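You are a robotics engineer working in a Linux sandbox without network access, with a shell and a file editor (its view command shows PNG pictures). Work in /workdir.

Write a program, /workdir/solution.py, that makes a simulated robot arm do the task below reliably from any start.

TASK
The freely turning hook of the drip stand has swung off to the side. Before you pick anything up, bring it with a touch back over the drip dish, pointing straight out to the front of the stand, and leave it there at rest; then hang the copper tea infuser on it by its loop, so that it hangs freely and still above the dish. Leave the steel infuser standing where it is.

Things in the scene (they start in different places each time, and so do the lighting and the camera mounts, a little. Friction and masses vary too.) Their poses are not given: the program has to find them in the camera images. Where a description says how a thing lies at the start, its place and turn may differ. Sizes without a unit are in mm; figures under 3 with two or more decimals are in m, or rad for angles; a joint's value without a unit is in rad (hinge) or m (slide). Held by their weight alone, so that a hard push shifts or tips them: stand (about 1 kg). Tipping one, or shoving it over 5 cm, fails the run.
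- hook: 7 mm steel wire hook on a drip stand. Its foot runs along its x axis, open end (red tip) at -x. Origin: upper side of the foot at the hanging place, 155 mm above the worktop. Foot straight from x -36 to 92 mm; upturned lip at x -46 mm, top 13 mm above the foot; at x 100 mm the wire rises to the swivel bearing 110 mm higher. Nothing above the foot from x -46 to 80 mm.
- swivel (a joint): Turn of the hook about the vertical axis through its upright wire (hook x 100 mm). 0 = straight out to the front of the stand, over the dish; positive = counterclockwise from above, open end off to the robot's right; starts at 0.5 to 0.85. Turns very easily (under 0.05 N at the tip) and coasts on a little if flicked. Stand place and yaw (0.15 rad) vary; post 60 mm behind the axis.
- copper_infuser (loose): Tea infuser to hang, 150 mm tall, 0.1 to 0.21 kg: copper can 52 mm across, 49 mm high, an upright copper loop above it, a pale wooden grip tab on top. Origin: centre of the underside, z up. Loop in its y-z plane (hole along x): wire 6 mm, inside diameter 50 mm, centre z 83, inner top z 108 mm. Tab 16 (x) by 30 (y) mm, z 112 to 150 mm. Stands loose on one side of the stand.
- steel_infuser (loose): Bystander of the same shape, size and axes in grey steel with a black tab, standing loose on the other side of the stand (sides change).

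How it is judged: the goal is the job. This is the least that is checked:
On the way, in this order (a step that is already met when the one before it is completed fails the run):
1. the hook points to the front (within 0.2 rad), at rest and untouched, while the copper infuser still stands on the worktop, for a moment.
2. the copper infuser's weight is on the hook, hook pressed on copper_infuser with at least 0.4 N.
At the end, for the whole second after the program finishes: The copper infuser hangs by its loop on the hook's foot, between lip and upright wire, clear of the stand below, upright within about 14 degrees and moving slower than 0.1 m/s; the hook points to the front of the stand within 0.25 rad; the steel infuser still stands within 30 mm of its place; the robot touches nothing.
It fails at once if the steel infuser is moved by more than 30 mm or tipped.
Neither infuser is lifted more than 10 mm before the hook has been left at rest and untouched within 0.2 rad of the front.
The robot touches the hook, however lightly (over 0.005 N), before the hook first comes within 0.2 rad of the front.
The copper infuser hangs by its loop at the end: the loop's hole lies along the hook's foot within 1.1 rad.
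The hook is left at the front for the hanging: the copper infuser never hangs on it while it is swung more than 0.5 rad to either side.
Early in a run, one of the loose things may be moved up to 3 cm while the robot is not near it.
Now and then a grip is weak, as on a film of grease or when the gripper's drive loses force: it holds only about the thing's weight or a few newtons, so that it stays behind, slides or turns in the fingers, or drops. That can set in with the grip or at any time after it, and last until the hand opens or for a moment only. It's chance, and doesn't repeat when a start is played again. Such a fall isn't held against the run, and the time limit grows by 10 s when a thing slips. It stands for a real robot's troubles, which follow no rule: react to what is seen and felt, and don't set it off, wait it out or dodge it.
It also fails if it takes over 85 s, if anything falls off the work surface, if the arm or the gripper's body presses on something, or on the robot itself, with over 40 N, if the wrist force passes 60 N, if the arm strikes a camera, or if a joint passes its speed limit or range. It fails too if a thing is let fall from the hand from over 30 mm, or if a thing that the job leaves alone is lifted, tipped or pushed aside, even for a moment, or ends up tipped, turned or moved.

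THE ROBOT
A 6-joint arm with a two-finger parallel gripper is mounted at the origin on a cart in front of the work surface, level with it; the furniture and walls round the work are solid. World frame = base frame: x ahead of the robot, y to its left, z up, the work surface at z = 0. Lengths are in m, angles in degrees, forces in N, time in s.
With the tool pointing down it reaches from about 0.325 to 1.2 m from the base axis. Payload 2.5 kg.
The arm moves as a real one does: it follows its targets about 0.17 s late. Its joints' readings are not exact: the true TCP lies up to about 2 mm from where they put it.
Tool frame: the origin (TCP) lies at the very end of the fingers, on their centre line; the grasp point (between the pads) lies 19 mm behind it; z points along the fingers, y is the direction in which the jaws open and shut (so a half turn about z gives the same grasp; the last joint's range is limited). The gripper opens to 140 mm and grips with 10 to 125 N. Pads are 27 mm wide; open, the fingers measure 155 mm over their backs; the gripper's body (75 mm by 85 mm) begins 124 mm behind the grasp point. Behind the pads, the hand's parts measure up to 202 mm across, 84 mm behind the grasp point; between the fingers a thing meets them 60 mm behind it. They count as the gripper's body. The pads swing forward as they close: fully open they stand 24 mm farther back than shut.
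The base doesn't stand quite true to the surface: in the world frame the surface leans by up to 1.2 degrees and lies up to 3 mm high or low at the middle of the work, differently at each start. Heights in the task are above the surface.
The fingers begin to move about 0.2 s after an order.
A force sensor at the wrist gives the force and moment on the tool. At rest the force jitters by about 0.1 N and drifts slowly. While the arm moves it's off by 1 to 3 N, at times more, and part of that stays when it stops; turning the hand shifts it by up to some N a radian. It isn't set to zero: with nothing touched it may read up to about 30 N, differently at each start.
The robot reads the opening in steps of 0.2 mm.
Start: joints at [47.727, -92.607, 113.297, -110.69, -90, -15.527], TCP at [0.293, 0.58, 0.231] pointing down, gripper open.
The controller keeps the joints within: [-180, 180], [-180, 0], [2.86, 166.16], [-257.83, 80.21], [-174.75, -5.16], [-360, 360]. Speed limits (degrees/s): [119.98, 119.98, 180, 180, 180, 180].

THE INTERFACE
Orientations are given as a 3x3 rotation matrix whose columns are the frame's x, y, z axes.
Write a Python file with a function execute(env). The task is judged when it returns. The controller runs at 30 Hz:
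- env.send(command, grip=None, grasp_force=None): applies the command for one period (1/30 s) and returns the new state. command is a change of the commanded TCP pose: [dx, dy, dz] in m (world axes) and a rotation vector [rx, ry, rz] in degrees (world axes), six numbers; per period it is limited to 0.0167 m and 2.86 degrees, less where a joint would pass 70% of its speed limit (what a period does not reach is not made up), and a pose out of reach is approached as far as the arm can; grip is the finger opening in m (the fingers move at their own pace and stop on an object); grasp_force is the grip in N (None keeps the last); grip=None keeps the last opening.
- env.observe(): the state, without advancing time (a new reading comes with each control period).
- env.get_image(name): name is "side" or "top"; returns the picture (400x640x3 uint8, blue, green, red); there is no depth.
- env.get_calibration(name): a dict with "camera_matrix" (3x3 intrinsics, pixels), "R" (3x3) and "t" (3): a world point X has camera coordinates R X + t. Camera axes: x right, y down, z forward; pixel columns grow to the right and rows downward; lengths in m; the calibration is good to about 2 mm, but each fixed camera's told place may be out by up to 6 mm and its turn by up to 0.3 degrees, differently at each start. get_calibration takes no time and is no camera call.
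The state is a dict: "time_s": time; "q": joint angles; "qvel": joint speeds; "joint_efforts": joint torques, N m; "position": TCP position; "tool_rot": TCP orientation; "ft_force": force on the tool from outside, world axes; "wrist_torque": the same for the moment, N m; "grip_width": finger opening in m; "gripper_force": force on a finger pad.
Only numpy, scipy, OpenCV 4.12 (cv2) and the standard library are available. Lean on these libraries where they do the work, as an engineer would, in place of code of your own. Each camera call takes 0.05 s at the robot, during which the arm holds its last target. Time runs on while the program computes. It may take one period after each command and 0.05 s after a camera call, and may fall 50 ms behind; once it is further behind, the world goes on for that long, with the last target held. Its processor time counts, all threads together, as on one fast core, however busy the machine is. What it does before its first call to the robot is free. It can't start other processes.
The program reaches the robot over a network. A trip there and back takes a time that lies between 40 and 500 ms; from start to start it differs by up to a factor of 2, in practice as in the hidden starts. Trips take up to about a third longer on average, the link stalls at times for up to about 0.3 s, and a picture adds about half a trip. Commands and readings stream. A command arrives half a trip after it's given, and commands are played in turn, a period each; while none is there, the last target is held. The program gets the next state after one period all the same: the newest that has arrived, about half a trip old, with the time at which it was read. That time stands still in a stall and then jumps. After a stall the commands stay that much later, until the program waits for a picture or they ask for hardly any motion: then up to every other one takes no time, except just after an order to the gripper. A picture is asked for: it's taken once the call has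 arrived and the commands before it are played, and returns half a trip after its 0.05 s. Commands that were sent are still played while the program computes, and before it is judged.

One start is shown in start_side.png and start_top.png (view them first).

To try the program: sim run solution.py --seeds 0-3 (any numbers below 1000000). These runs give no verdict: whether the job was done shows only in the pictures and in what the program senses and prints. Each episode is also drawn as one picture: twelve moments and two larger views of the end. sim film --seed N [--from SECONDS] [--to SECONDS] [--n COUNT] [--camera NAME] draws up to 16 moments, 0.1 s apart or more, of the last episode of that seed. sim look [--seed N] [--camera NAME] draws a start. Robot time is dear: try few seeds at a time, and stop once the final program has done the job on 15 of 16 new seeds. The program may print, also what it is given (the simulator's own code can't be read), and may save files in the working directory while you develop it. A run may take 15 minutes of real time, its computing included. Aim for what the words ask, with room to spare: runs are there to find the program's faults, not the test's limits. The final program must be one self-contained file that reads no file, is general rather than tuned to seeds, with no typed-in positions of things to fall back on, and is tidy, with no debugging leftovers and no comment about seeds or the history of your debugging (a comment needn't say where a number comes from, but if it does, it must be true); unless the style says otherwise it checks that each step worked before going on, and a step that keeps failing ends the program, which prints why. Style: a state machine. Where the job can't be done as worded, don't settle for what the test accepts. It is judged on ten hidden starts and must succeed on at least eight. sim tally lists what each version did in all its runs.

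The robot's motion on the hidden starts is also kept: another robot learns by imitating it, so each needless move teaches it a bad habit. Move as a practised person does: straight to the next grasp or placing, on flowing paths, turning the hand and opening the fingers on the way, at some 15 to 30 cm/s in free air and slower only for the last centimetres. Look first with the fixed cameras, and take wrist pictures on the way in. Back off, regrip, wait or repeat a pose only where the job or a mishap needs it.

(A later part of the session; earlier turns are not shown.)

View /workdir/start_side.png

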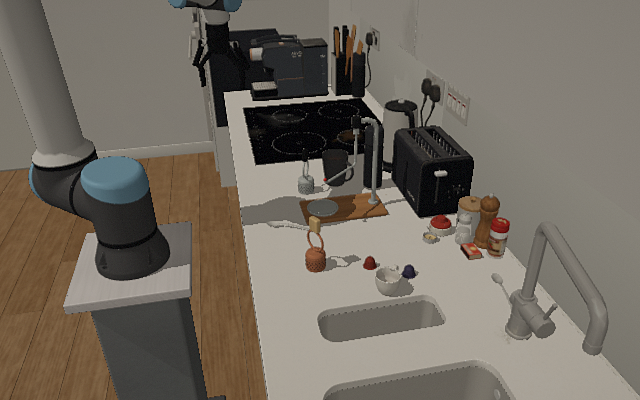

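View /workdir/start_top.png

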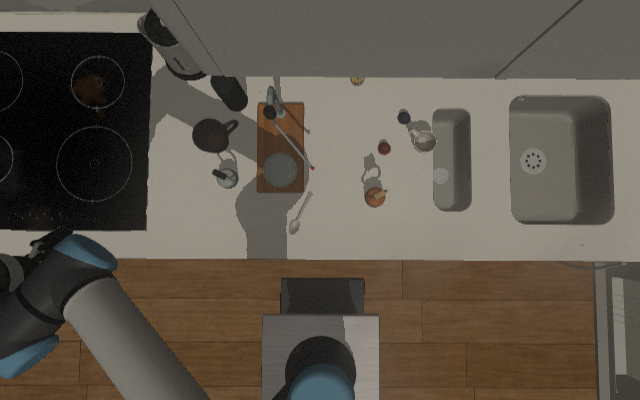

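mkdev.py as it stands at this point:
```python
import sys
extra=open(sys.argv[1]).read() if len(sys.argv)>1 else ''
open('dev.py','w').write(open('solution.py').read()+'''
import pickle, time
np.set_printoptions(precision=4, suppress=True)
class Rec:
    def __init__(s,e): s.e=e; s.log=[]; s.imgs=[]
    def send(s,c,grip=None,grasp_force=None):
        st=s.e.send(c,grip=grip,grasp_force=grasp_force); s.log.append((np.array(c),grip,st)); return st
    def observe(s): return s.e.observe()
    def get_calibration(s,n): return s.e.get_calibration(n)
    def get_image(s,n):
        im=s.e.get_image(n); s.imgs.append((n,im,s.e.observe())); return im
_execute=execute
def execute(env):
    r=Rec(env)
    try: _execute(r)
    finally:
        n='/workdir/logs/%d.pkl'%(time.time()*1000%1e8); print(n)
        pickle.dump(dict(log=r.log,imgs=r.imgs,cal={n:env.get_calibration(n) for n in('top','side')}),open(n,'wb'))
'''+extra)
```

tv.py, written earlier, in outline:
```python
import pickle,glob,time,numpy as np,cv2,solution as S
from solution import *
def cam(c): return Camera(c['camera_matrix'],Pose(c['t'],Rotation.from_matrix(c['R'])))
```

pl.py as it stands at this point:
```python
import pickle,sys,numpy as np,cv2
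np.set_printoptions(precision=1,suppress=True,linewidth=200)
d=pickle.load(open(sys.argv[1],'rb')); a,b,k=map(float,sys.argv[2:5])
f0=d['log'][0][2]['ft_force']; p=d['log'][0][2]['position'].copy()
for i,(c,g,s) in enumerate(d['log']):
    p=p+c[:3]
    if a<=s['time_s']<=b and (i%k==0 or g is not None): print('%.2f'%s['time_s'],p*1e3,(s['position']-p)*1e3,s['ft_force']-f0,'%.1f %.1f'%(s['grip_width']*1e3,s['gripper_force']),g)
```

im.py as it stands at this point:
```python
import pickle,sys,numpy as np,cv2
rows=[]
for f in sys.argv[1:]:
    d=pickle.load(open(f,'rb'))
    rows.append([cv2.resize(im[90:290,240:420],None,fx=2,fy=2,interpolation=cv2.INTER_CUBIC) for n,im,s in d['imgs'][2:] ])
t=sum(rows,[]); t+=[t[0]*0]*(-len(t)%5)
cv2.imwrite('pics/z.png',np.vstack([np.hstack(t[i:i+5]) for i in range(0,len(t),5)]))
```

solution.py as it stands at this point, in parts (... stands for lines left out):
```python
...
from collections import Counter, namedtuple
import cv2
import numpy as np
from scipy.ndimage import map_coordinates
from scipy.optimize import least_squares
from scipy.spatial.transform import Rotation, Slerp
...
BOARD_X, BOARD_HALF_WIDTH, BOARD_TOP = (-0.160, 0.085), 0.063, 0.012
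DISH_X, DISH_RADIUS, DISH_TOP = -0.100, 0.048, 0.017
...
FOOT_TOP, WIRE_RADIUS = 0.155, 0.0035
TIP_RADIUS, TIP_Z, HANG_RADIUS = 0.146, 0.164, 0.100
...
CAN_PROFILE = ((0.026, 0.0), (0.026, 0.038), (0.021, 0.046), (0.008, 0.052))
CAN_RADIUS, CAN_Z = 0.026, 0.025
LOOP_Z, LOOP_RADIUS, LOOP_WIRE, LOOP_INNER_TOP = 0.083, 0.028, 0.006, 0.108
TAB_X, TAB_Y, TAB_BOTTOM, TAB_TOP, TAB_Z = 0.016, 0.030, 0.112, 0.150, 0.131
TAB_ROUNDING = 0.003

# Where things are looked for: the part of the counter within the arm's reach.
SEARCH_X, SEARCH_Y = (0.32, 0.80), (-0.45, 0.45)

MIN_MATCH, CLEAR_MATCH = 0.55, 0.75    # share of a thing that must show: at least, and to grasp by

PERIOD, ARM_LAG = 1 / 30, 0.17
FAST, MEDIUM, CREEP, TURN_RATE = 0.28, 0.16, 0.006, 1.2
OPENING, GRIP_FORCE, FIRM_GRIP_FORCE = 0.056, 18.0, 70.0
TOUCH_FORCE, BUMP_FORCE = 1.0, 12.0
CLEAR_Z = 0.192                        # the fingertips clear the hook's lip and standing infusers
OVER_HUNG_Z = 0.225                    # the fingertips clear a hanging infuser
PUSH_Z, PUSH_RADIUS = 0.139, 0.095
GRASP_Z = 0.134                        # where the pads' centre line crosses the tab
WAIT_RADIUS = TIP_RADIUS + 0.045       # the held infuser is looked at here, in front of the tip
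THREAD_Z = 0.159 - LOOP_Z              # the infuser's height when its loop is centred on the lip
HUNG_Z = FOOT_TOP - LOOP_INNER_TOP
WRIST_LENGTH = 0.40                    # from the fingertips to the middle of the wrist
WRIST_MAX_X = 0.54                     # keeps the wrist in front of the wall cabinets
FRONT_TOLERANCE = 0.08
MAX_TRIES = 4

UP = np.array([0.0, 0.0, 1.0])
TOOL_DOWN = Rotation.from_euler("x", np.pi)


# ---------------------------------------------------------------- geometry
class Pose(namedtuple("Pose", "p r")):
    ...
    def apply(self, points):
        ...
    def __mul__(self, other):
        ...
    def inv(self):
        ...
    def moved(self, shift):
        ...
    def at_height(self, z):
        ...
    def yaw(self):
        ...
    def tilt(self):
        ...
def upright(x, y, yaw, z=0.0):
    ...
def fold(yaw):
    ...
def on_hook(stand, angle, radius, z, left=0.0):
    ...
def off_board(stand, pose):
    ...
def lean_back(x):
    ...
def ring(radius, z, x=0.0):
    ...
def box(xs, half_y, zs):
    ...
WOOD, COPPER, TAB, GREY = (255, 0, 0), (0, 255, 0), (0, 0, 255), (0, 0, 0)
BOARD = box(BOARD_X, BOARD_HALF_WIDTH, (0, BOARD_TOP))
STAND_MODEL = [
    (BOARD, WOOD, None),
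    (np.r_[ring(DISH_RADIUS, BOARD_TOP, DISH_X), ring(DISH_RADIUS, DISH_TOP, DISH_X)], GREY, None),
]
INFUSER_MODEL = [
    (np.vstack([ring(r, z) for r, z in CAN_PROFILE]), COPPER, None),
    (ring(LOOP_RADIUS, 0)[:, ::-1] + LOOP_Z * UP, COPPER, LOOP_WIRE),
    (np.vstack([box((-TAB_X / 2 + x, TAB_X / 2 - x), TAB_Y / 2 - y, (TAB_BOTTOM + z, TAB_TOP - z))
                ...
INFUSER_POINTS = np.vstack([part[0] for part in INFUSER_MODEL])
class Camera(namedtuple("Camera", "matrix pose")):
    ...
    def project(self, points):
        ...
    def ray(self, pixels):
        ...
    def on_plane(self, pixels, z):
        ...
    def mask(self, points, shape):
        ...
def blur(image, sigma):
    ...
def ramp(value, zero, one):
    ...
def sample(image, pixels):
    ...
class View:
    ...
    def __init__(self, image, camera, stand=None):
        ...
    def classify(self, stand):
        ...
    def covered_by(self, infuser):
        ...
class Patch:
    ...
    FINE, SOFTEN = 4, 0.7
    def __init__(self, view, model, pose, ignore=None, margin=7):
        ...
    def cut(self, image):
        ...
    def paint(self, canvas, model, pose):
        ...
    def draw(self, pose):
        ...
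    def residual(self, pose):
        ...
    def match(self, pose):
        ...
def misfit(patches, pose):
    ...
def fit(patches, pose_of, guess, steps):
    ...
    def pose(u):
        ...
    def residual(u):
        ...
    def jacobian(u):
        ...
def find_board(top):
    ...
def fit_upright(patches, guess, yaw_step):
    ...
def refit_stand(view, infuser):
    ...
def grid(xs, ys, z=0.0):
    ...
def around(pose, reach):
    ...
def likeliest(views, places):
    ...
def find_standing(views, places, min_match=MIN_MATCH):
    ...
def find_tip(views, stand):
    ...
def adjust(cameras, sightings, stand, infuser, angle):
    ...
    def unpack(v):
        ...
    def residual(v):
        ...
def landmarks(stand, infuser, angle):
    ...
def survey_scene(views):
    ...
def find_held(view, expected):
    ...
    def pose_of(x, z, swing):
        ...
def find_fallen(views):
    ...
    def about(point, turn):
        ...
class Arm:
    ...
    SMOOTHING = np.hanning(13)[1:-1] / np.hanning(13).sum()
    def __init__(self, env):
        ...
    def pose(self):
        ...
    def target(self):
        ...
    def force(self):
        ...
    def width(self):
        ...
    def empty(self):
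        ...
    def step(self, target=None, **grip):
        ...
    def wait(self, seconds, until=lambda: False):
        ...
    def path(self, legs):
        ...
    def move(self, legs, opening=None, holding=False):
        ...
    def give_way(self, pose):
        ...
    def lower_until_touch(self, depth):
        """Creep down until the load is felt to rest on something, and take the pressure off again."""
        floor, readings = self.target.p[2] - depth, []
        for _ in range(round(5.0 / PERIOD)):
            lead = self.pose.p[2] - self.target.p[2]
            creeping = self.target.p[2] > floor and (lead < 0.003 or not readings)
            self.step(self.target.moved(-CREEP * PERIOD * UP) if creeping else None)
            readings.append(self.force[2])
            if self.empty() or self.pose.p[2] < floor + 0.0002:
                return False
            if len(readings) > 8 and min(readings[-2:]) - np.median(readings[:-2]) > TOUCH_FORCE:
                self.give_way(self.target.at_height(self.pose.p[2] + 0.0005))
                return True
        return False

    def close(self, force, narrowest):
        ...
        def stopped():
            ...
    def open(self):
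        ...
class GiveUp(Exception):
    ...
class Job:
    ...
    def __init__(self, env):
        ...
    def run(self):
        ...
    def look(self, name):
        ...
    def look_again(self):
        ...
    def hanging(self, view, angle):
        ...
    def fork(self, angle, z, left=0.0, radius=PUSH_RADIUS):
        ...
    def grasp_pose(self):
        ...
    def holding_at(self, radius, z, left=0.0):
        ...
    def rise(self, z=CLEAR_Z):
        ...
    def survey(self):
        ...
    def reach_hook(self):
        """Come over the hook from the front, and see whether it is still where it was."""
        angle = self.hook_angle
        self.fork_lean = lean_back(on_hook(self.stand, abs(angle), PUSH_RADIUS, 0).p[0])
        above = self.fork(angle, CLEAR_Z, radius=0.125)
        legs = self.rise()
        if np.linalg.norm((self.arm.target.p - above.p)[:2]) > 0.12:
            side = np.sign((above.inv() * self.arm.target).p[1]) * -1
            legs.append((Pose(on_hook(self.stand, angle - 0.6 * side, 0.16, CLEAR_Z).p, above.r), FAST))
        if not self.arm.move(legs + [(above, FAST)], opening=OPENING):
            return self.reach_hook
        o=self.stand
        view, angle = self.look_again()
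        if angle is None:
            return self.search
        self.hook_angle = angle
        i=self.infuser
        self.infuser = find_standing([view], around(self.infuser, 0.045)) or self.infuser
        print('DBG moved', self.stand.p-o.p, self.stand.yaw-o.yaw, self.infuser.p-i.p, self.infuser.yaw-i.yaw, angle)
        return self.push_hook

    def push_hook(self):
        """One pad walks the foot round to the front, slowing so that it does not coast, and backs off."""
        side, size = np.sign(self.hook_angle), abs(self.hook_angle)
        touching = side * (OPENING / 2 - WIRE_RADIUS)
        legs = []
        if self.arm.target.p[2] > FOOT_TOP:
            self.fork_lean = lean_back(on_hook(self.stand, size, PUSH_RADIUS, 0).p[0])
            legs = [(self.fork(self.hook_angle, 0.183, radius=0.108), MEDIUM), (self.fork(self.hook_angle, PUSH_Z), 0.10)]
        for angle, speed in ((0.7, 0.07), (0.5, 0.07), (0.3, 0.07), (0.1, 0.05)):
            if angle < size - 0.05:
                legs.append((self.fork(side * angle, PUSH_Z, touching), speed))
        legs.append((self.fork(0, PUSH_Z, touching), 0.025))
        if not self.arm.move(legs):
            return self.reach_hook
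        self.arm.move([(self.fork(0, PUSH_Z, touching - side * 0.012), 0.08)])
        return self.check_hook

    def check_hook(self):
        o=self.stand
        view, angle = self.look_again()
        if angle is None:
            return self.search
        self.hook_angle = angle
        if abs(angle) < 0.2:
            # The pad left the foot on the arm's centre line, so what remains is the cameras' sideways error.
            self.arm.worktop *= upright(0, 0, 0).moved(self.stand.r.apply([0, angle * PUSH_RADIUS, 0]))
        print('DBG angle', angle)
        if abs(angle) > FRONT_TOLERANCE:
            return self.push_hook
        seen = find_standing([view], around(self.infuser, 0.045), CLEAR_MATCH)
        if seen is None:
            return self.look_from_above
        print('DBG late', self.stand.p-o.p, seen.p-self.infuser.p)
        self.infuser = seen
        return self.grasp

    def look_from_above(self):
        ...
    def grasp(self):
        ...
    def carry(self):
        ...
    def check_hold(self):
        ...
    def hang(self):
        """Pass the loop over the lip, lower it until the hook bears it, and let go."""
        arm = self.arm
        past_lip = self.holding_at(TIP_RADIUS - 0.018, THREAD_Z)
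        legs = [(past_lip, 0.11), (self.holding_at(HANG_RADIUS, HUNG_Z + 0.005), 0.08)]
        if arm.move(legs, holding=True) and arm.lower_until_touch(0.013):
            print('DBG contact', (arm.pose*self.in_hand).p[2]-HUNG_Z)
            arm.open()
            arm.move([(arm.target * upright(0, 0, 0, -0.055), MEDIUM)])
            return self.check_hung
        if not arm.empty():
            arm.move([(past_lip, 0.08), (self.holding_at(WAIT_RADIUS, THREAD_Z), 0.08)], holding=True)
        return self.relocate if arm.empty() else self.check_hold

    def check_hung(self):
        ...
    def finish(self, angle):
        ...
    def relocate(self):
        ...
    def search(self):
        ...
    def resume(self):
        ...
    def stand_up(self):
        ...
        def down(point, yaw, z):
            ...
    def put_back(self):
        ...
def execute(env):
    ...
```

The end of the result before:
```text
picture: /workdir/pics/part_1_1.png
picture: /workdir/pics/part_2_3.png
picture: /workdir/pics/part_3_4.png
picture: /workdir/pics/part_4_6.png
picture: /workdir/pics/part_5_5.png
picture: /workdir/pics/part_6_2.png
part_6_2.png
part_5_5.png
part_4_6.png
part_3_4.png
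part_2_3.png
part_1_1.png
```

```bash
cd /workdir; python3 -c "
import cv2,numpy as np
np.set_printoptions(precision=1,suppress=True,linewidth=200)
for f in ['1_1','2_3','3_4','4_6','5_5','6_2']:
    im=cv2.imread('pics/part_%s.png'%f).astype(float); H,W=im.shape[0]//4,im.shape[1]//4; o=[]
    for i in range(16):
        t=im[i//4*H:(i//4+1)*H,i%4*W:(i%4+1)*W]; m=((t[...,2]-t[...,0])/(t[...,2]+10)>.4)&(t[...,2]>50)
        r=(slice(int(.5*H),int(.65*H)),slice(int(.45*W),int(.68*W))) if f!='6_2' else (slice(int(.42*H),int(.52*H)),slice(int(.44*W),int(.54*W)))
        o.append(np.argwhere(m[r]).mean(0))
    o=np.array(o); print(f,im.shape); print((o-o[0]).T)
"
```

```text
1_1 (900, 1200, 3)
[[ 0.   2.3  2.3  2.3  2.3  2.3  2.3  2.3  2.3  2.3  2.3  2.3  2.3  2.3  2.3  2.3]
 [ 0.  -0.9 -0.9 -0.9 -0.9 -0.9 -0.9 -0.9 -0.9 -0.9 -0.9 -1.  -1.  -1.  -1.  -1. ]]
2_3 (900, 1200, 3)
[[ 0.   0.   0.2  0.2  0.2  0.2  0.2  0.2  0.2  0.2  0.2  0.3  0.4  0.4  0.4  0.4]
 [ 0.   0.  -2.6 -2.6 -2.6 -2.6 -2.6 -2.6 -2.6 -2.7 -2.7 -2.6 -2.6 -2.5 -2.5 -2.5]]
3_4 (900, 1200, 3)
[[ 0.   0.   0.  -1.2 -1.2 -1.2 -1.2 -1.2 -1.2 -1.2 -1.2 -1.2 -1.2 -1.2 -1.2 -1.1]
 [ 0.   0.   0.  -2.5 -2.5 -2.5 -2.5 -2.5 -2.4 -2.4 -2.4 -2.4 -2.4 -2.3 -2.3 -2.3]]
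4_6 (900, 1200, 3)
[[ 0.   0.   1.2  1.2  1.2  1.2  1.2  1.2  1.2  1.3  1.2  1.2  1.3  1.2  1.3  1.3]
 [ 0.   0.  -2.6 -2.6 -2.6 -2.6 -2.6 -2.6 -2.6 -2.6 -2.6 -2.7 -2.6 -2.7 -2.6 -2.6]]
5_5 (900, 1200, 3)
[[0.  0.  0.  0.  0.  0.  0.  0.  0.  0.8 0.8 0.8 0.8 0.8 0.8 0.8]
 [0.  0.  0.  0.  0.  0.  0.  0.  0.  3.5 3.5 3.5 3.3 3.4 3.4 3.4]]
6_2 (900, 1200, 3)
[[ 0.   0.   0.   0.  -2.1 -2.1 -2.1 -2.1 -2.1 -2.1 -2.1 -2.1 -1.6 -2.1 -2.1 -2.1]
 [ 0.   0.   0.   0.   0.6  0.6  0.6  0.6  0.6  0.6  0.6  0.6  0.7  0.6  0.6  0.6]]
```

```bash
cd /workdir; cat > x3.py <<'E'

def reach_hook(self):
    ref=cv2.GaussianBlur(self.env.get_image('top').astype(np.float32),(0,0),1)
    while self.env.observe()['time_s']<13:
        im=cv2.GaussianBlur(self.env.get_image('top').astype(np.float32),(0,0),1)
        m=np.abs(im-ref).max(2)>30
        if m.sum()>40:
            print('moved at',self.env.observe()['time_s'],m.sum(),np.argwhere(m).mean(0)); return
    print('none')
Job.reach_hook=reach_hook
E
python3 mkdev.py x3.py; sim run dev.py --seeds 1-4 | grep -e seed -e moved -e none
```

```text
seed 1: ran (14.43 s, 0.14 s of it while the program computed)
    none
seed 2: ran (14.6 s, 0.11 s of it while the program computed)
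    none
seed 3: ran (14.67 s, 0.12 s of it while the program computed)
    none
seed 4: ran (14.51 s, 0.14 s of it while the program computed)
    none
```

```bash
cd /workdir; cat > tr.py <<'E'
from tv import *
np.set_printoptions(precision=0,suppress=True,linewidth=200)
for f,t0 in (('17977906',4.0),('17965178',4.2),('18001860',4.4),('18102310',4.2),('18056491',2.4),('17964059',1.4)):
    d=pickle.load(open('logs/%s.pkl'%f,'rb')); vs=[View(im,cam(d['cal'][n])) for n,im,s in d['imgs'][:2]]
    w,st,inf,an=survey_scene(vs); T=np.array([s['time_s'] for c,g,s in d['log']]); P=np.array([s['position'] for c,g,s in d['log']])
    o=inf if t0==1.4 else st
    for t in (t0-.6,t0,t0+.2):
        p=np.array([np.interp(t,T,k) for k in P.T]); print(f,'%.1f'%t,o.inv().apply(p)*1e3,np.linalg.norm(p-inf.p).round(3))
    print('   looks',[s['time_s'] for n,im,s in d['imgs'][:3]])
E
python3 tr.py
```

```text
17977906 3.4 [-139.  -22.  193.] 0.443
17977906 4.0 [-100.  -72.  192.] 0.48
17977906 4.2 [-100.  -73.  192.] 0.481
   looks [0.2, 0.4667, 3.95]
17965178 3.6 [-144.  -10.  191.] 0.31
17965178 4.2 [-111.  -62.  191.] 0.283
17965178 4.4 [-110.  -64.  191.] 0.282
   looks [0.2417, 0.5833, 4.175]
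18001860 3.8 [-104.  -69.  193.] 0.275
18001860 4.4 [-92. -82. 192.] 0.268
18001860 4.6 [-92. -82. 192.] 0.268
   looks [0.2583, 0.6167, 4.2833]
18102310 3.6 [-142.  -41.  194.] 0.368
18102310 4.2 [-81. -94. 192.] 0.419
18102310 4.4 [-80. -95. 192.] 0.42
   looks [0.1917, 0.45, 4.1917]
18056491 1.8 [-325.  360.  218.] 0.6
18056491 2.4 [-253.  209.  207.] 0.445
18056491 2.6 [-230.  158.  203.] 0.396
   looks [0.1917, 0.45, 3.8417]
17964059 0.8 [-330.  190.  231.] 0.445
17964059 1.4 [-268.  112.  225.] 0.368
17964059 1.6 [-234.   68.  222.] 0.329
   looks [0.1833, 0.4333, 3.8667]
```

```bash
cd /workdir; cat > x3.py <<'E'

def reach_hook(self):
    ref=cv2.GaussianBlur(self.env.get_image('top').astype(np.float32),(0,0),1)
    self.arm.move([(self.arm.target.moved(np.array([0,0.03,0.03])),0.2)])
    while self.env.observe()['time_s']<8:
        self.arm.wait(0.3)
        im=cv2.GaussianBlur(self.env.get_image('top').astype(np.float32),(0,0),1)
        m=(np.abs(im-ref).max(2)>30)&(np.abs((im-ref)[...,2]-(im-ref)[...,0])>30); m[215:]=0; m[:,:170]=0
        if m.sum()>40:
            print('moved at',self.env.observe()['time_s'],m.sum(),np.argwhere(m).mean(0)); return
    print('none')
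Job.reach_hook=reach_hook
E
python3 mkdev.py x3.py; sim run dev.py --seeds 1-4 | grep -e seed -e moved -e none
```

```text
seed 1: ran (6.26 s, 0.16 s of it while the program computed)
    moved at 4.8917 2178 [159.3246 327.9761]
seed 2: ran (3.28 s, 0.1 s of it while the program computed)
    moved at 1.9 365 [168.726  210.0493]
seed 3: ran (6.91 s, 0.17 s of it while the program computed)
    moved at 5.5167 1331 [173.3343 343.6071]
seed 4: ran (6.58 s, 0.13 s of it while the program computed)
    moved at 5.1833 2446 [168.9424 311.6631]
seed 1 drawn, picture: /workdir/pics/film_38_1.png
seed 2 drawn, picture: /workdir/pics/film_38_2.png
seed 3 drawn, picture: /workdir/pics/film_38_3.png
seed 4 drawn, picture: /workdir/pics/film_38_4.png
```

```bash
cd /workdir; for s in 1 3 4; do sim film --seed $s --from 4 --to 5.5 --n 16 --camera side; done;  python3 -c "
import cv2,numpy as np,glob,os,pickle
np.set_printoptions(precision=1,suppress=True,linewidth=200)
for f in sorted(glob.glob('pics/part*'),key=os.path.getmtime)[-3:]:
    im=cv2.imread(f).astype(float); H,W=225,300; o=[]
    for i in range(16):
        t=im[i//4*H:(i//4+1)*H,i%4*W:(i%4+1)*W]; m=((t[...,2]-t[...,0])/(t[...,2]+10)>.4)&(t[...,2]>50)
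        o.append(np.argwhere(m[int(.5*H):int(.65*H),int(.45*W):int(.68*W)]).mean(0))
    o=np.array(o); print(f,im.shape); print((o-o[0]).T[1])
for f in sorted(glob.glob('logs/*'),key=os.path.getmtime)[-4:]:
    d=pickle.load(open(f,'rb')); print(len(d['log']),d['log'][0][2]['time_s'],[s['time_s'] for n,i,s in d['imgs']])
"
```

```text
picture: /workdir/pics/part_7_1.png
picture: /workdir/pics/part_8_3.png
picture: /workdir/pics/part_9_4.png
pics/part_7_1.png (900, 1200, 3)
[ 0.   0.   0.   0.   0.   0.  -0.9 -0.9 -0.9 -0.9 -0.9 -0.9 -0.9 -0.9 -0.9 -0.9]
pics/part_8_3.png (900, 1200, 3)
[ 0.   0.   0.   0.   0.   0.   0.   0.  -2.6 -2.6 -2.6 -2.6 -2.6 -2.6 -2.6 -2.6]
pics/part_9_4.png (900, 1200, 3)
[ 0.   0.   0.   0.   0.   0.   0.   0.   0.  -2.5 -2.5 -2.5 -2.5 -2.5 -2.5 -2.5]
26 0.8083 [0.1833, 0.4333, 0.775, 1.9]
71 1.125 [0.2417, 0.5833, 1.0833, 2.3083, 2.9583, 3.5917, 4.225, 4.8583, 5.5167]
71 0.925 [0.2, 0.4667, 0.8917, 2.0333, 2.6083, 3.1833, 3.7583, 4.325, 4.8917]
62 1.1417 [0.2583, 0.6167, 1.1083, 2.35, 3.0083, 3.675, 4.5, 5.1833]
```

```bash
cd /workdir; python3 pl.py logs/18102310.pkl 19.4 21.8 2; python3 pl.py logs/18102310.pkl 15.2 16.6 2
```

```text
19.44 [498.7 -63.3 182.9] [-24.9   1.8  10. ] [ 1.2 -1.5 -1. ] 29.8 18.5 None
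19.50 [502.7 -63.6 179.4] [-23.1   1.7  12.5] [ 1.  -0.5 -1.5] 29.8 18.5 None
19.57 [506.7 -63.9 176. ] [-20.5   1.5  14. ] [ 1.1 -1.  -0.4] 29.8 18.5 None
19.64 [510.4 -64.2 172.7] [-19.2   1.4  14.8] [ 0.8 -0.6 -1.3] 29.8 18.5 None
19.70 [513.3 -64.4 170.2] [-18.1   1.4  14.7] [ 1.  -0.6 -0.8] 29.8 18.5 None
19.77 [515.  -64.5 168.7] [-14.9   1.1  12.5] [ 1.3 -1.3 -2.2] 29.8 18.5 None
19.84 [515.6 -64.6 168.2] [-11.4   0.9   9.6] [ 1.4 -1.  -2.5] 29.8 18.5 None
19.91 [515.6 -64.6 168.1] [-7.8  0.6  6.5] [ 1.2 -0.9 -2.6] 29.8 18.5 None
19.97 [515.6 -64.6 167.9] [-5.1  0.4  4.3] [ 1.2 -1.  -1.9] 29.8 18.5 None
20.04 [515.6 -64.6 167.7] [-2.6  0.3  2.3] [ 1.1 -0.7 -1.5] 29.8 18.5 None
20.10 [515.6 -64.6 167.3] [-1.5  0.2  1.8] [ 1.  -1.1 -1.8] 29.8 18.5 None
20.15 [515.6 -64.6 166.9] [-0.9  0.1  1.6] [ 1.  -0.8 -1.6] 29.8 18.5 None
20.15 [515.6 -64.6 166.5] [-0.9  0.1  2. ] [ 1.  -0.8 -1.6] 29.8 18.5 None
20.15 [515.6 -64.6 166.1] [-0.9  0.1  2.4] [ 1.  -0.8 -1.6] 29.8 18.5 None
20.38 [515.6 -64.6 165.7] [-0.2  0.1  1.7] [ 0.6 -1.  -1.8] 29.8 18.5 None
20.44 [515.6 -64.6 165.3] [-0.2  0.1  1.9] [ 0.8 -1.  -1.6] 29.8 18.5 None
20.50 [515.6 -64.6 164.9] [-0.1  0.1  2.3] [ 0.6 -1.  -1.5] 29.8 18.5 None
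20.57 [515.6 -64.6 164.5] [-0.1  0.1  2.5] [ 0.8 -1.2 -1.4] 29.8 18.5 None
20.64 [515.6 -64.6 164.1] [-0.1  0.1  2.6] [ 0.6 -1.1 -1.6] 29.8 18.5 None
20.71 [515.6 -64.6 163.7] [-0.1  0.1  2.6] [ 0.6 -1.1 -1.6] 29.8 18.5 None
20.77 [515.6 -64.6 163.3] [-0.1  0.1  2.6] [ 0.8 -1.3 -1.6] 29.8 18.5 None
20.84 [515.6 -64.6 162.9] [-0.1  0.1  2.6] [ 0.6 -1.2 -1. ] 29.8 18.5 None
20.91 [515.6 -64.6 162.5] [-0.  -0.   2.7] [-0.1 -1.   1.9] 29.8 18.8 None
20.98 [515.6 -64.6 165.7] [ 0.1 -0.1 -0.7] [-0.5 -0.8  4.9] 29.8 19.0 0.056
21.03 [515.6 -64.6 165.7] [ 0.2 -0.2 -0.8] [-1.1 -1.2  7.3] 29.8 19.2 None
21.11 [515.6 -64.6 165.7] [ 0.4 -0.2 -1. ] [-1.7 -1.1 11.2] 29.8 19.5 None
21.17 [515.6 -64.6 165.7] [ 0.5 -0.4 -1.2] [-2.2 -1.  13.9] 29.8 19.7 None
21.24 [515.6 -64.6 165.7] [ 0.7 -0.5 -1.3] [-2.8 -0.7 17.6] 29.8 20.0 None
21.31 [515.6 -64.6 165.7] [ 0.7 -0.4 -1.1] [-0.5 -1.  10. ] 29.8 19.4 None
21.37 [515.6 -64.6 165.7] [ 0.5 -0.3 -0.6] [ 1.8 -1.1  2.7] 29.8 18.8 None
21.44 [515.6 -64.6 165.7] [ 0.2 -0.1 -0.3] [ 1.2 -1.1 -0.1] 29.8 18.6 None
21.50 [515.6 -64.6 165.7] [ 0.1 -0.  -0.2] [ 0.7 -1.   0.3] 41.7 0.0 None
21.57 [515.6 -64.6 166.1] [ 0.  -0.  -0.4] [ 0.7 -1.2  0.3] 55.6 0.0 None
21.64 [515.6 -64.6 168.2] [ 0.  -0.  -2.5] [ 0.7 -1.1  0.3] 56.1 0.0 None
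21.71 [515.6 -64.6 173.5] [-0.  -0.  -7.8] [ 0.8 -1.1  0.2] 56.1 0.0 None
21.77 [515.7 -64.6 182.1] [ -0.   -0.  -16.4] [ 0.7 -1.1  0.3] 56.1 0.0 None
15.25 [495.1 214.1 128. ] [ 0.6 -1.3 32.9] [ 1.  -0.4 -0.4] 56.1 0.0 None
15.32 [495.1 214.1 123.7] [ 0.3 -0.6 27.4] [ 0.4 -0.9 -0.5] 56.1 0.0 None
15.38 [495.  214.1 121. ] [ 0.2 -0.3 23.5] [ 0.5 -0.2 -0.2] 56.1 0.0 None
15.45 [495.  214.1 120. ] [ 0.2 -0.1 18. ] [ 0.1 -1.1 -0.7] 56.1 0.0 None
15.52 [495.  214.1 119.8] [ 0.1 -0.1 12.4] [ 0.7 -1.9  0.1] 56.1 0.0 None
15.56 [495.  214.1 119.8] [ 0.  -0.   9.2] [ 0.4 -1.1 -0.3] 56.1 0.0 0.0
15.59 [495.  214.1 119.8] [ 0.  -0.   7.2] [ 1.  -1.1 -0.6] 56.1 0.0 None
15.65 [495.  214.1 119.8] [-0.1 -0.   4.2] [ 0.8 -0.8 -0.3] 56.1 0.0 None
15.72 [495.  214.1 119.8] [-0.1 -0.   1.8] [ 0.9 -0.9 -0.1] 56.1 0.0 None
15.79 [495.  214.1 119.8] [-0.1 -0.   0.9] [ 0.9 -1.3  0.2] 56.1 0.0 None
15.86 [495.  214.1 119.8] [-0.1  0.   0.4] [ 0.9 -1.3 -0.1] 56.1 0.0 None
15.93 [495.  214.1 119.8] [-0.   0.   0.2] [ 0.9 -1.2 -0.2] 44.0 0.0 None
15.98 [495.  214.1 119.8] [ 0.  -0.   0.1] [-0.8 -1.9  7.5] 29.8 15.4 None
16.06 [495.  214.1 119.8] [ 0.1 -0.   0.1] [ 0.7 -1.7  1.8] 29.8 18.7 None
16.12 [495.  214.1 120.2] [ 0.1 -0.  -0.2] [ 0.6 -1.8  1.9] 29.8 18.7 None
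16.19 [495.1 214.1 122.3] [ 0.1 -0.  -2.3] [ 0.6 -1.8  1.9] 29.8 18.7 None
16.26 [495.1 214.1 127.6] [ 0.1 -0.  -7.6] [ 0.7 -1.7  1.8] 29.8 18.8 None
16.32 [495.2 214.1 136.2] [  0.   -0.  -16.1] [ 0.8 -1.6  0.5] 29.8 18.7 None
16.39 [495.2 214.1 146.5] [ -0.3   0.  -26.1] [ 0.8 -1.5 -2.4] 29.8 18.5 None
16.46 [494.9 213.  156.5] [ -0.2   1.1 -34.3] [ 0.8 -1.1 -2.8] 29.8 18.5 None
16.52 [493.6 208.7 164.7] [  1.    5.4 -39. ] [ 0.8 -1.  -2.3] 29.8 18.5 None
16.58 [490.7 199.6 170. ] [  4.   14.5 -38.3] [ 1.5 -1.1 -3.3] 29.8 18.5 None
```

```bash
cd /workdir; python3 - <<'E'
s=open('solution.py').read()
def rep(a,b):
    global s
    assert s.count(a)==1,a
    s=s.replace(a,b)
rep("FAST, MEDIUM, CREEP, TURN_RATE = 0.28, 0.16, 0.006, 1.2","FAST, STEADY, MEDIUM, CREEP, TURN_RATE = 0.28, 0.21, 0.16, 0.004, 1.2")
rep("= 0.056, 18.0","= 0.070, 18.0")
rep("0.139, 0.095","0.137, 0.095")
rep("MAX_TRIES = 4","MAX_TRIES = 5")
rep("CLEAR_Z).p, above.r), FAST))","CLEAR_Z).p, above.r), STEADY))")
rep("legs + [(above, FAST)]","legs + [(above, STEADY)]")
rep("touching = side * (OPENING / 2 - WIRE_RADIUS)","touching = side * (OPENING / 2 - WIRE_RADIUS - PAD_STANDOFF)")
rep("GRASP_Z = 0.134 ","PAD_STANDOFF = 0.0015                  # a pad moves the wire this much sooner than the opening suggests\nGRASP_Z = 0.134 ")
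rep('''        o=self.stand
        view, angle = self.look_again()
        if angle is None:
            return self.search
        self.hook_angle = angle
        if abs(angle) < 0.2:''','''        pushed_at = self.stand
        view, angle = self.look_again()
        if angle is None:
            return self.search
        self.hook_angle = angle
        if self.stand is pushed_at and abs(angle) < 0.2:''')
rep("self.stand.p-o.p, seen.p","seen.p")
rep("print('DBG angle', angle)","print('DBG angle', angle, self.stand.p-pushed_at.p)")
rep("HUNG_Z + 0.005), 0.08)]","HUNG_Z + 0.004), 0.08)]")
rep("lower_until_touch(0.013)","lower_until_touch(0.011)")
rep("round(5.0 / PERIOD)","round((depth / CREEP + 2.0) / PERIOD)")
open('solution.py','w').write(s)
E
mv logs/* old/; python3 mkdev.py; sim run dev.py --seeds 20-27 | grep -v drawn | cut -c1-150
```

```text
seed 20: ran (19.89 s, 0.19 s of it while the program computed)
  peaks (forces smoothed over 0.04 s; joint_speed as a share of its limit): {'wrist_N': 5.28, 'joint_speed': 0.33}
  printed:
      0.0 s  survey
    DBG [ 0.588  -0.0546  0.    ] 0.007612112462285158 [-0.2256  0.3446  0.    ] 0.4327933308091689 0.6456604030672198
      0.5 s  reach_hook
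    DBG moved [-0.0185 -0.0084  0.    ] 0.00013784219481106225 [ 0.     -0.0043  0.    ] 0.008573904446058156 0.6450000000000011
      5.0 s  push_hook
      8.1 s  check_hook
    DBG angle 0.05000000000000071 [0. 0. 0.]
    DBG late [0.     0.0003 0.    ]
      8.6 s  grasp
     11.8 s  carry
     14.1 s  check_hold
    DBG held [0.0003 0.     0.0011] 0.002138428341208847 0.05000000000000071
     14.6 s  hang
    DBG contact 0.002270768885677163
     18.0 s  check_hung
    DBG hung 0.0003549972723023929 0.0012137449396047995 0.0068102560448615145 0.045000000000000706
    Done: the infuser hangs on the hook, which points +0.05 rad from the front.
    /workdir/logs/19154023.pkl
seed 21: ran (19.82 s, 0.14 s of it while the program computed)
  peaks (forces smoothed over 0.04 s; joint_speed as a share of its limit): {'wrist_N': 3.08, 'joint_speed': 0.3}
  printed:
      0.0 s  survey
    DBG [0.6776 0.0272 0.    ] -0.13453995944871308 [-0.2691 -0.3582  0.    ] 0.20033206375330856 0.7394349150753322
      0.4 s  reach_hook
    DBG moved [0. 0. 0.] 0.0 [0.0215 0.     0.    ] 0.004802388195412621 0.7450000000000012
      4.6 s  push_hook
      7.9 s  check_hook
    DBG angle -0.004999999999999338 [0. 0. 0.]
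    DBG late [-0.  0.  0.]
      8.3 s  grasp
     11.6 s  carry
     13.9 s  check_hold
    DBG held [-0.0015  0.      0.0018] 0.0018452835324755334 -0.009999999999999343
     14.3 s  hang
    DBG contact 0.00025387399755423534
     18.1 s  check_hung
    DBG hung 0.00010429725473615876 -0.00016328096233106382 0.0029155222298375685 -0.014999999999999347
    Done: the infuser hangs on the hook, which points -0.01 rad from the front.
    /workdir/logs/19160828.pkl
seed 22: ran (20.27 s, 0.17 s of it while the program computed)
  peaks (forces smoothed over 0.04 s; joint_speed as a share of its limit): {'wrist_N': 5.59, 'joint_speed': 0.27}
  printed:
      0.0 s  survey
    DBG [ 0.6693 -0.011   0.    ] 0.04076293371734598 [-0.2212  0.3445  0.    ] -0.20843748926319144 0.6674228541806486
      0.5 s  reach_hook
    DBG moved [-0.0014 -0.0161  0.    ] -0.0038840974610137927 [-0.0005 -0.0004  0.    ] 0.024509654216295612 0.6800000000000013
      5.2 s  push_hook
      8.3 s  check_hook
    DBG angle 0.0400000000000007 [0. 0. 0.]
    DBG late [-0.      0.0003  0.    ]
      8.8 s  grasp
     12.0 s  carry
     14.3 s  check_hold
    DBG held [0.0001 0.     0.0017] 0.0021563881754668767 0.0400000000000007
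     14.8 s  hang
    DBG contact 0.0014263695975532537
     18.4 s  check_hung
    DBG hung -8.738726121512768e-05 0.001704073978978135 0.0018965949656912868 0.045000000000000706
    Done: the infuser hangs on the hook, which points +0.05 rad from the front.
    /workdir/logs/19173540.pkl
seed 23: ran (18.02 s, 0.23 s of it while the program computed)
  peaks (forces smoothed over 0.04 s; joint_speed as a share of its limit): {'wrist_N': 4.07, 'joint_speed': 0.24}
  printed:
      0.0 s  survey
    DBG [0.6752 0.0867 0.    ] -0.1180251796322826 [-0.1688  0.2301  0.    ] 0.015755818065881742 0.7213923787486922
      0.4 s  reach_hook
    DBG moved [0. 0. 0.] 0.0 [-0.0147 -0.0117  0.    ] -0.006699021324214049 0.7250000000000012
      4.3 s  push_hook
      7.6 s  check_hook
    DBG angle 0.030000000000000693 [0. 0. 0.]
    DBG late [ 0. -0.  0.]
      8.1 s  grasp
     10.8 s  carry
     12.5 s  check_hold
    DBG held [ 0.0003 -0.      0.0011] 0.011470628021589383 0.02500000000000069
     12.9 s  hang
    DBG contact 0.002174368413979305
     16.2 s  check_hung
    DBG hung 0.0007778743259860799 0.0016999943515913635 0.0032474980263976897 0.01500000000000068
    Done: the infuser hangs on the hook, which points +0.02 rad from the front.
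    /workdir/logs/19151311.pkl
seed 24: ran (19.29 s, 0.25 s of it while the program computed)
  peaks (forces smoothed over 0.04 s; joint_speed as a share of its limit): {'wrist_N': 4.12, 'joint_speed': 0.26}
  printed:
      0.0 s  survey
    DBG [0.6465 0.0508 0.    ] 0.0031640080857439413 [-0.1414 -0.2876  0.    ] -0.042893843417951584 0.7001547022539207
      0.4 s  reach_hook
    DBG moved [ 0.0241 -0.0008  0.    ] 0.0007809263150074862 [-0.0005 -0.0006  0.    ] -0.0006891232835642414 0.7000000000000013
      4.6 s  push_hook
      7.9 s  check_hook
    DBG angle -0.01999999999999935 [0. 0. 0.]
    DBG late [0.     0.0001 0.    ]
      8.4 s  grasp
     11.4 s  carry
     13.4 s  check_hold
    DBG held [-0.001   0.     -0.0003] 0.004932526988269414 -0.02999999999999936
     13.9 s  hang
    DBG contact 0.0012410101597083861
     17.5 s  check_hung
    DBG hung 0.00044506177600830456 0.0008257346743276023 0.009618212572020461 -0.02999999999999936
    Done: the infuser hangs on the hook, which points -0.03 rad from the front.
    /workdir/logs/19238048.pkl
seed 25: ran (18.47 s, 0.14 s of it while the program computed)
  peaks (forces smoothed over 0.04 s; joint_speed as a share of its limit): {'wrist_N': 5.85, 'joint_speed': 0.29}
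  printed:
      0.0 s  survey
    DBG [ 0.652  -0.0311  0.    ] -0.042240489286143 [-0.2139 -0.146   0.    ] -0.20797883328073463 0.5079020832285264
      0.5 s  reach_hook
    DBG moved [0. 0. 0.] 0.0 [-0.0144  0.0214  0.    ] 0.01570069517154582 0.5100000000000011
      4.8 s  push_hook
      7.8 s  check_hook
    DBG angle -0.004999999999999338 [0. 0. 0.]
    DBG late [ 0.0001 -0.0001  0.    ]
      8.3 s  grasp
     10.9 s  carry
     12.2 s  check_hold
    DBG held [ 0.0003 -0.      0.0009] 0.005843846747608809 -0.004999999999999338
     12.7 s  hang
    DBG contact 2.3880463785250217e-05
     16.6 s  check_hung
    DBG hung -0.0002764254134841424 0.0007248646610660409 0.01097823369219066 -0.004999999999999338
    Done: the infuser hangs on the hook, which points -0.00 rad from the front.
    /workdir/logs/19242968.pkl
seed 26: ran (17.89 s, 0.14 s of it while the program computed)
  peaks (forces smoothed over 0.04 s; joint_speed as a share of its limit): {'wrist_N': 4.25, 'joint_speed': 0.3}
  printed:
      0.0 s  survey
    DBG [0.6306 0.0237 0.    ] 0.06166434323853986 [-0.0859  0.136   0.    ] -0.08639688828993153 0.7878396390184278
      0.4 s  reach_hook
    DBG moved [-0.0017 -0.0276  0.    ] -0.0031988289829599018 [-0.0008 -0.0008  0.    ] -0.0014909381140840589 0.7950000000000015
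      4.7 s  push_hook
      8.1 s  check_hook
    DBG angle 0.020000000000000684 [0. 0. 0.]
    DBG late [-0.0009 -0.0009  0.    ]
      8.5 s  grasp
     10.9 s  carry
     12.6 s  check_hold
    DBG held [-0.0002 -0.      0.0019] 0.01239505096351817 0.020000000000000684
     13.0 s  hang
    DBG contact 0.0024183902156129505
     16.1 s  check_hung
    DBG hung 0.00022727676332611079 0.0008442463814888335 0.00016578026111062246 0.01500000000000068
    Done: the infuser hangs on the hook, which points +0.02 rad from the front.
    /workdir/logs/19248957.pkl
seed 27: ran (20.92 s, 0.24 s of it while the program computed)
  peaks (forces smoothed over 0.04 s; joint_speed as a share of its limit): {'wrist_N': 5.28, 'joint_speed': 0.29}
  printed:
      0.0 s  survey
    DBG [ 0.5993 -0.0586  0.    ] -0.05246740577040865 [-0.0666  0.3102  0.    ] -0.45339851888907695 0.8223046148722268
      0.5 s  reach_hook
    DBG moved [ 0.0138 -0.0155  0.    ] -0.002085213487225783 [0. 0. 0.] 0.0 0.8250000000000013
      5.1 s  push_hook
      8.6 s  check_hook
    DBG angle 6.661338147750939e-16 [0. 0. 0.]
      9.0 s  look_from_above
     10.8 s  relocate
     11.3 s  grasp
     12.9 s  carry
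     15.1 s  check_hold
    DBG held [-0.0003 -0.      0.0027] 0.0038495339452142554 6.661338147750939e-16
     15.5 s  hang
    DBG contact 0.0016081421391181405
     19.0 s  check_hung
    DBG hung 0.0006508601627650653 0.0002575757223923225 0.006269633001448291 6.661338147750939e-16
    Done: the infuser hangs on the hook, which points +0.00 rad from the front.
    /workdir/logs/19259058.pkl
8 run
```

View /workdir/pics/film_46_26.png

```bash
cd /workdir; ls pics | tail -30 | tr '\n' ' '; cat > gf.py <<'E'
import pickle,glob,numpy as np,sys
for f in sorted(glob.glob('logs/*')):
    d=pickle.load(open(f,'rb')); L=[s for c,g,s in d['log']]; h=[s for s in L if 0.02<s['grip_width']<0.032][3:-3]
    if h: print(f,'%.1f %.1f'%(min(s['gripper_force'] for s in h),max(s['gripper_force'] for s in h)),min(s['grip_width'] for s in h),np.min([s['q'] for s in L],0).round(),np.max([s['q'] for s in L],0).round())
E
python3 gf.py; python3 im.py logs/19259058.pkl logs/19160828.pkl
```

View /workdir/pics/z.png

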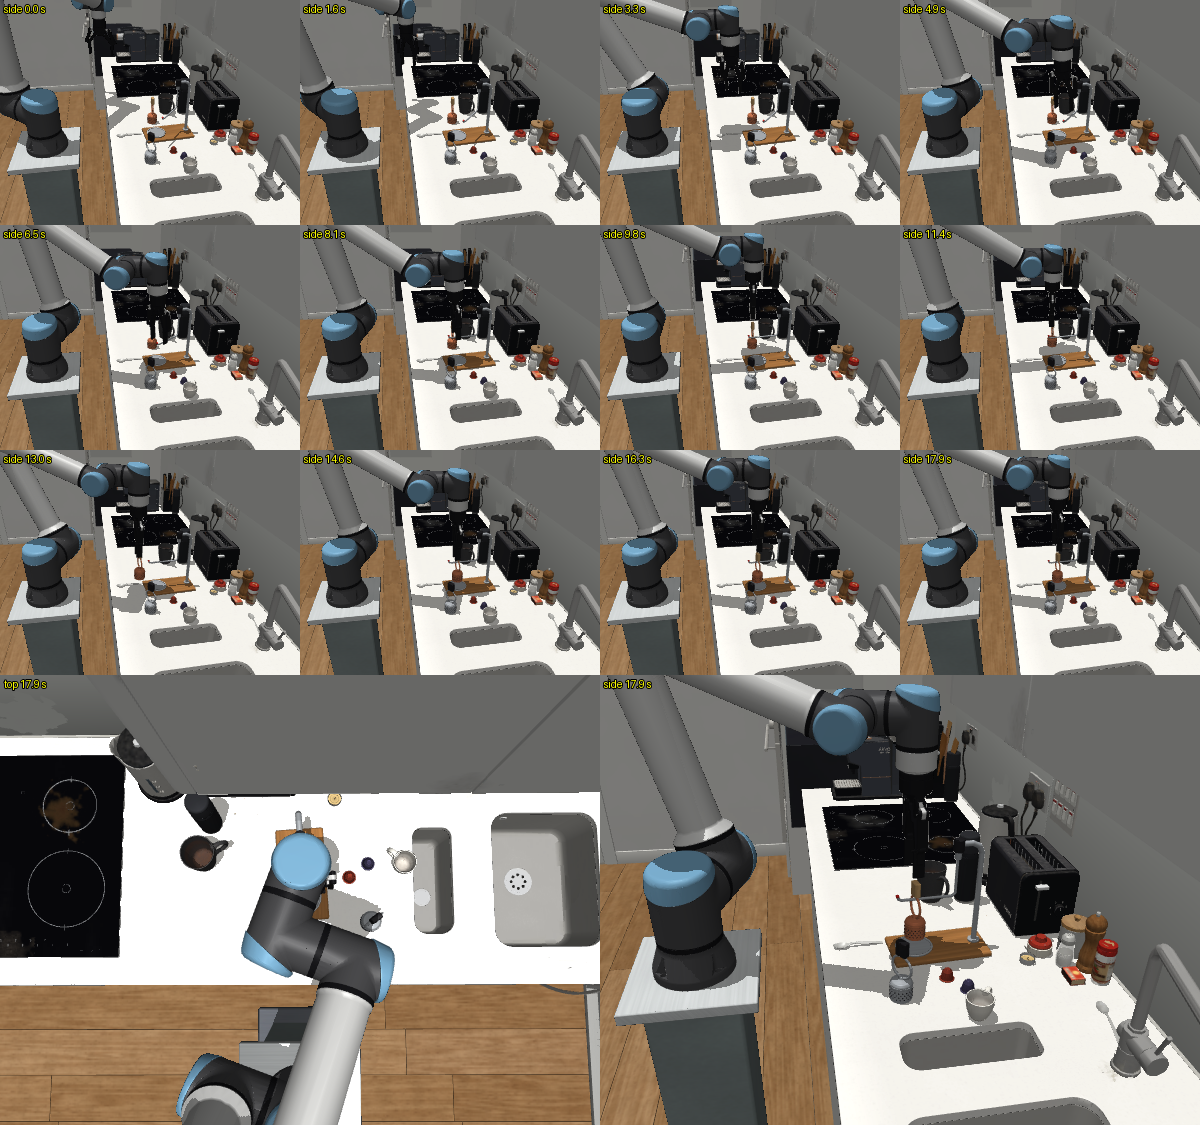

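```text
film_30_5.png film_30_6.png film_38_1.png film_38_2.png film_38_3.png film_38_4.png film_46_20.png film_46_21.png film_46_22.png film_46_23.png film_46_24.png film_46_25.png film_46_26.png film_46_27.png h.png look_1.png look_2.png part_0_5.png part_1_1.png part_2_3.png part_3_4.png part_4_6.png part_5_5.png part_6_2.png part_7_1.png part_8_3.png part_9_4.png s_side.png s_top.png z.png logs/19151311.pkl 20.2 20.8 0.029312 [ -17. -111.  113. -132.  -92.  -52.] [  48.  -92.  133. -111.  -88.   16.]
logs/19154023.pkl 18.7 19.4 0.029312 [ -37. -125.  113. -121.  -91.  -72.] [  48.  -93.  139. -104.  -90.   -8.]
logs/19160828.pkl 17.8 18.4 0.029312 [ -61. -115.  113. -131.  -91.  -73.] [  48.  -93.  138. -111.  -86.   -3.]
logs/19173540.pkl 19.5 20.0 0.02977 [ -29. -115.  113. -130.  -92.  -69.] [  48.  -93.  134. -111.  -86.   31.]
logs/19238048.pkl 18.1 18.6 0.029312 [ -46. -114.  113. -131.  -90.  -64.] [  48.  -93.  134. -111.  -86.  -11.]
logs/19242968.pkl 20.1 20.7 0.029541 [ -42. -114.  113. -124.  -90.  -55.] [  48.  -93.  140. -111.  -89.  -16.]
logs/19248957.pkl 18.9 19.3 0.029999 [ -27. -116.  113. -125.  -91.  -76.] [  48.  -93.  134. -109.  -88.    7.]
logs/19259058.pkl 17.8 18.5 0.029312 [ -36. -119.  113. -125.  -90.  -80.] [  48.  -93.  135. -106.  -89.   34.]
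```

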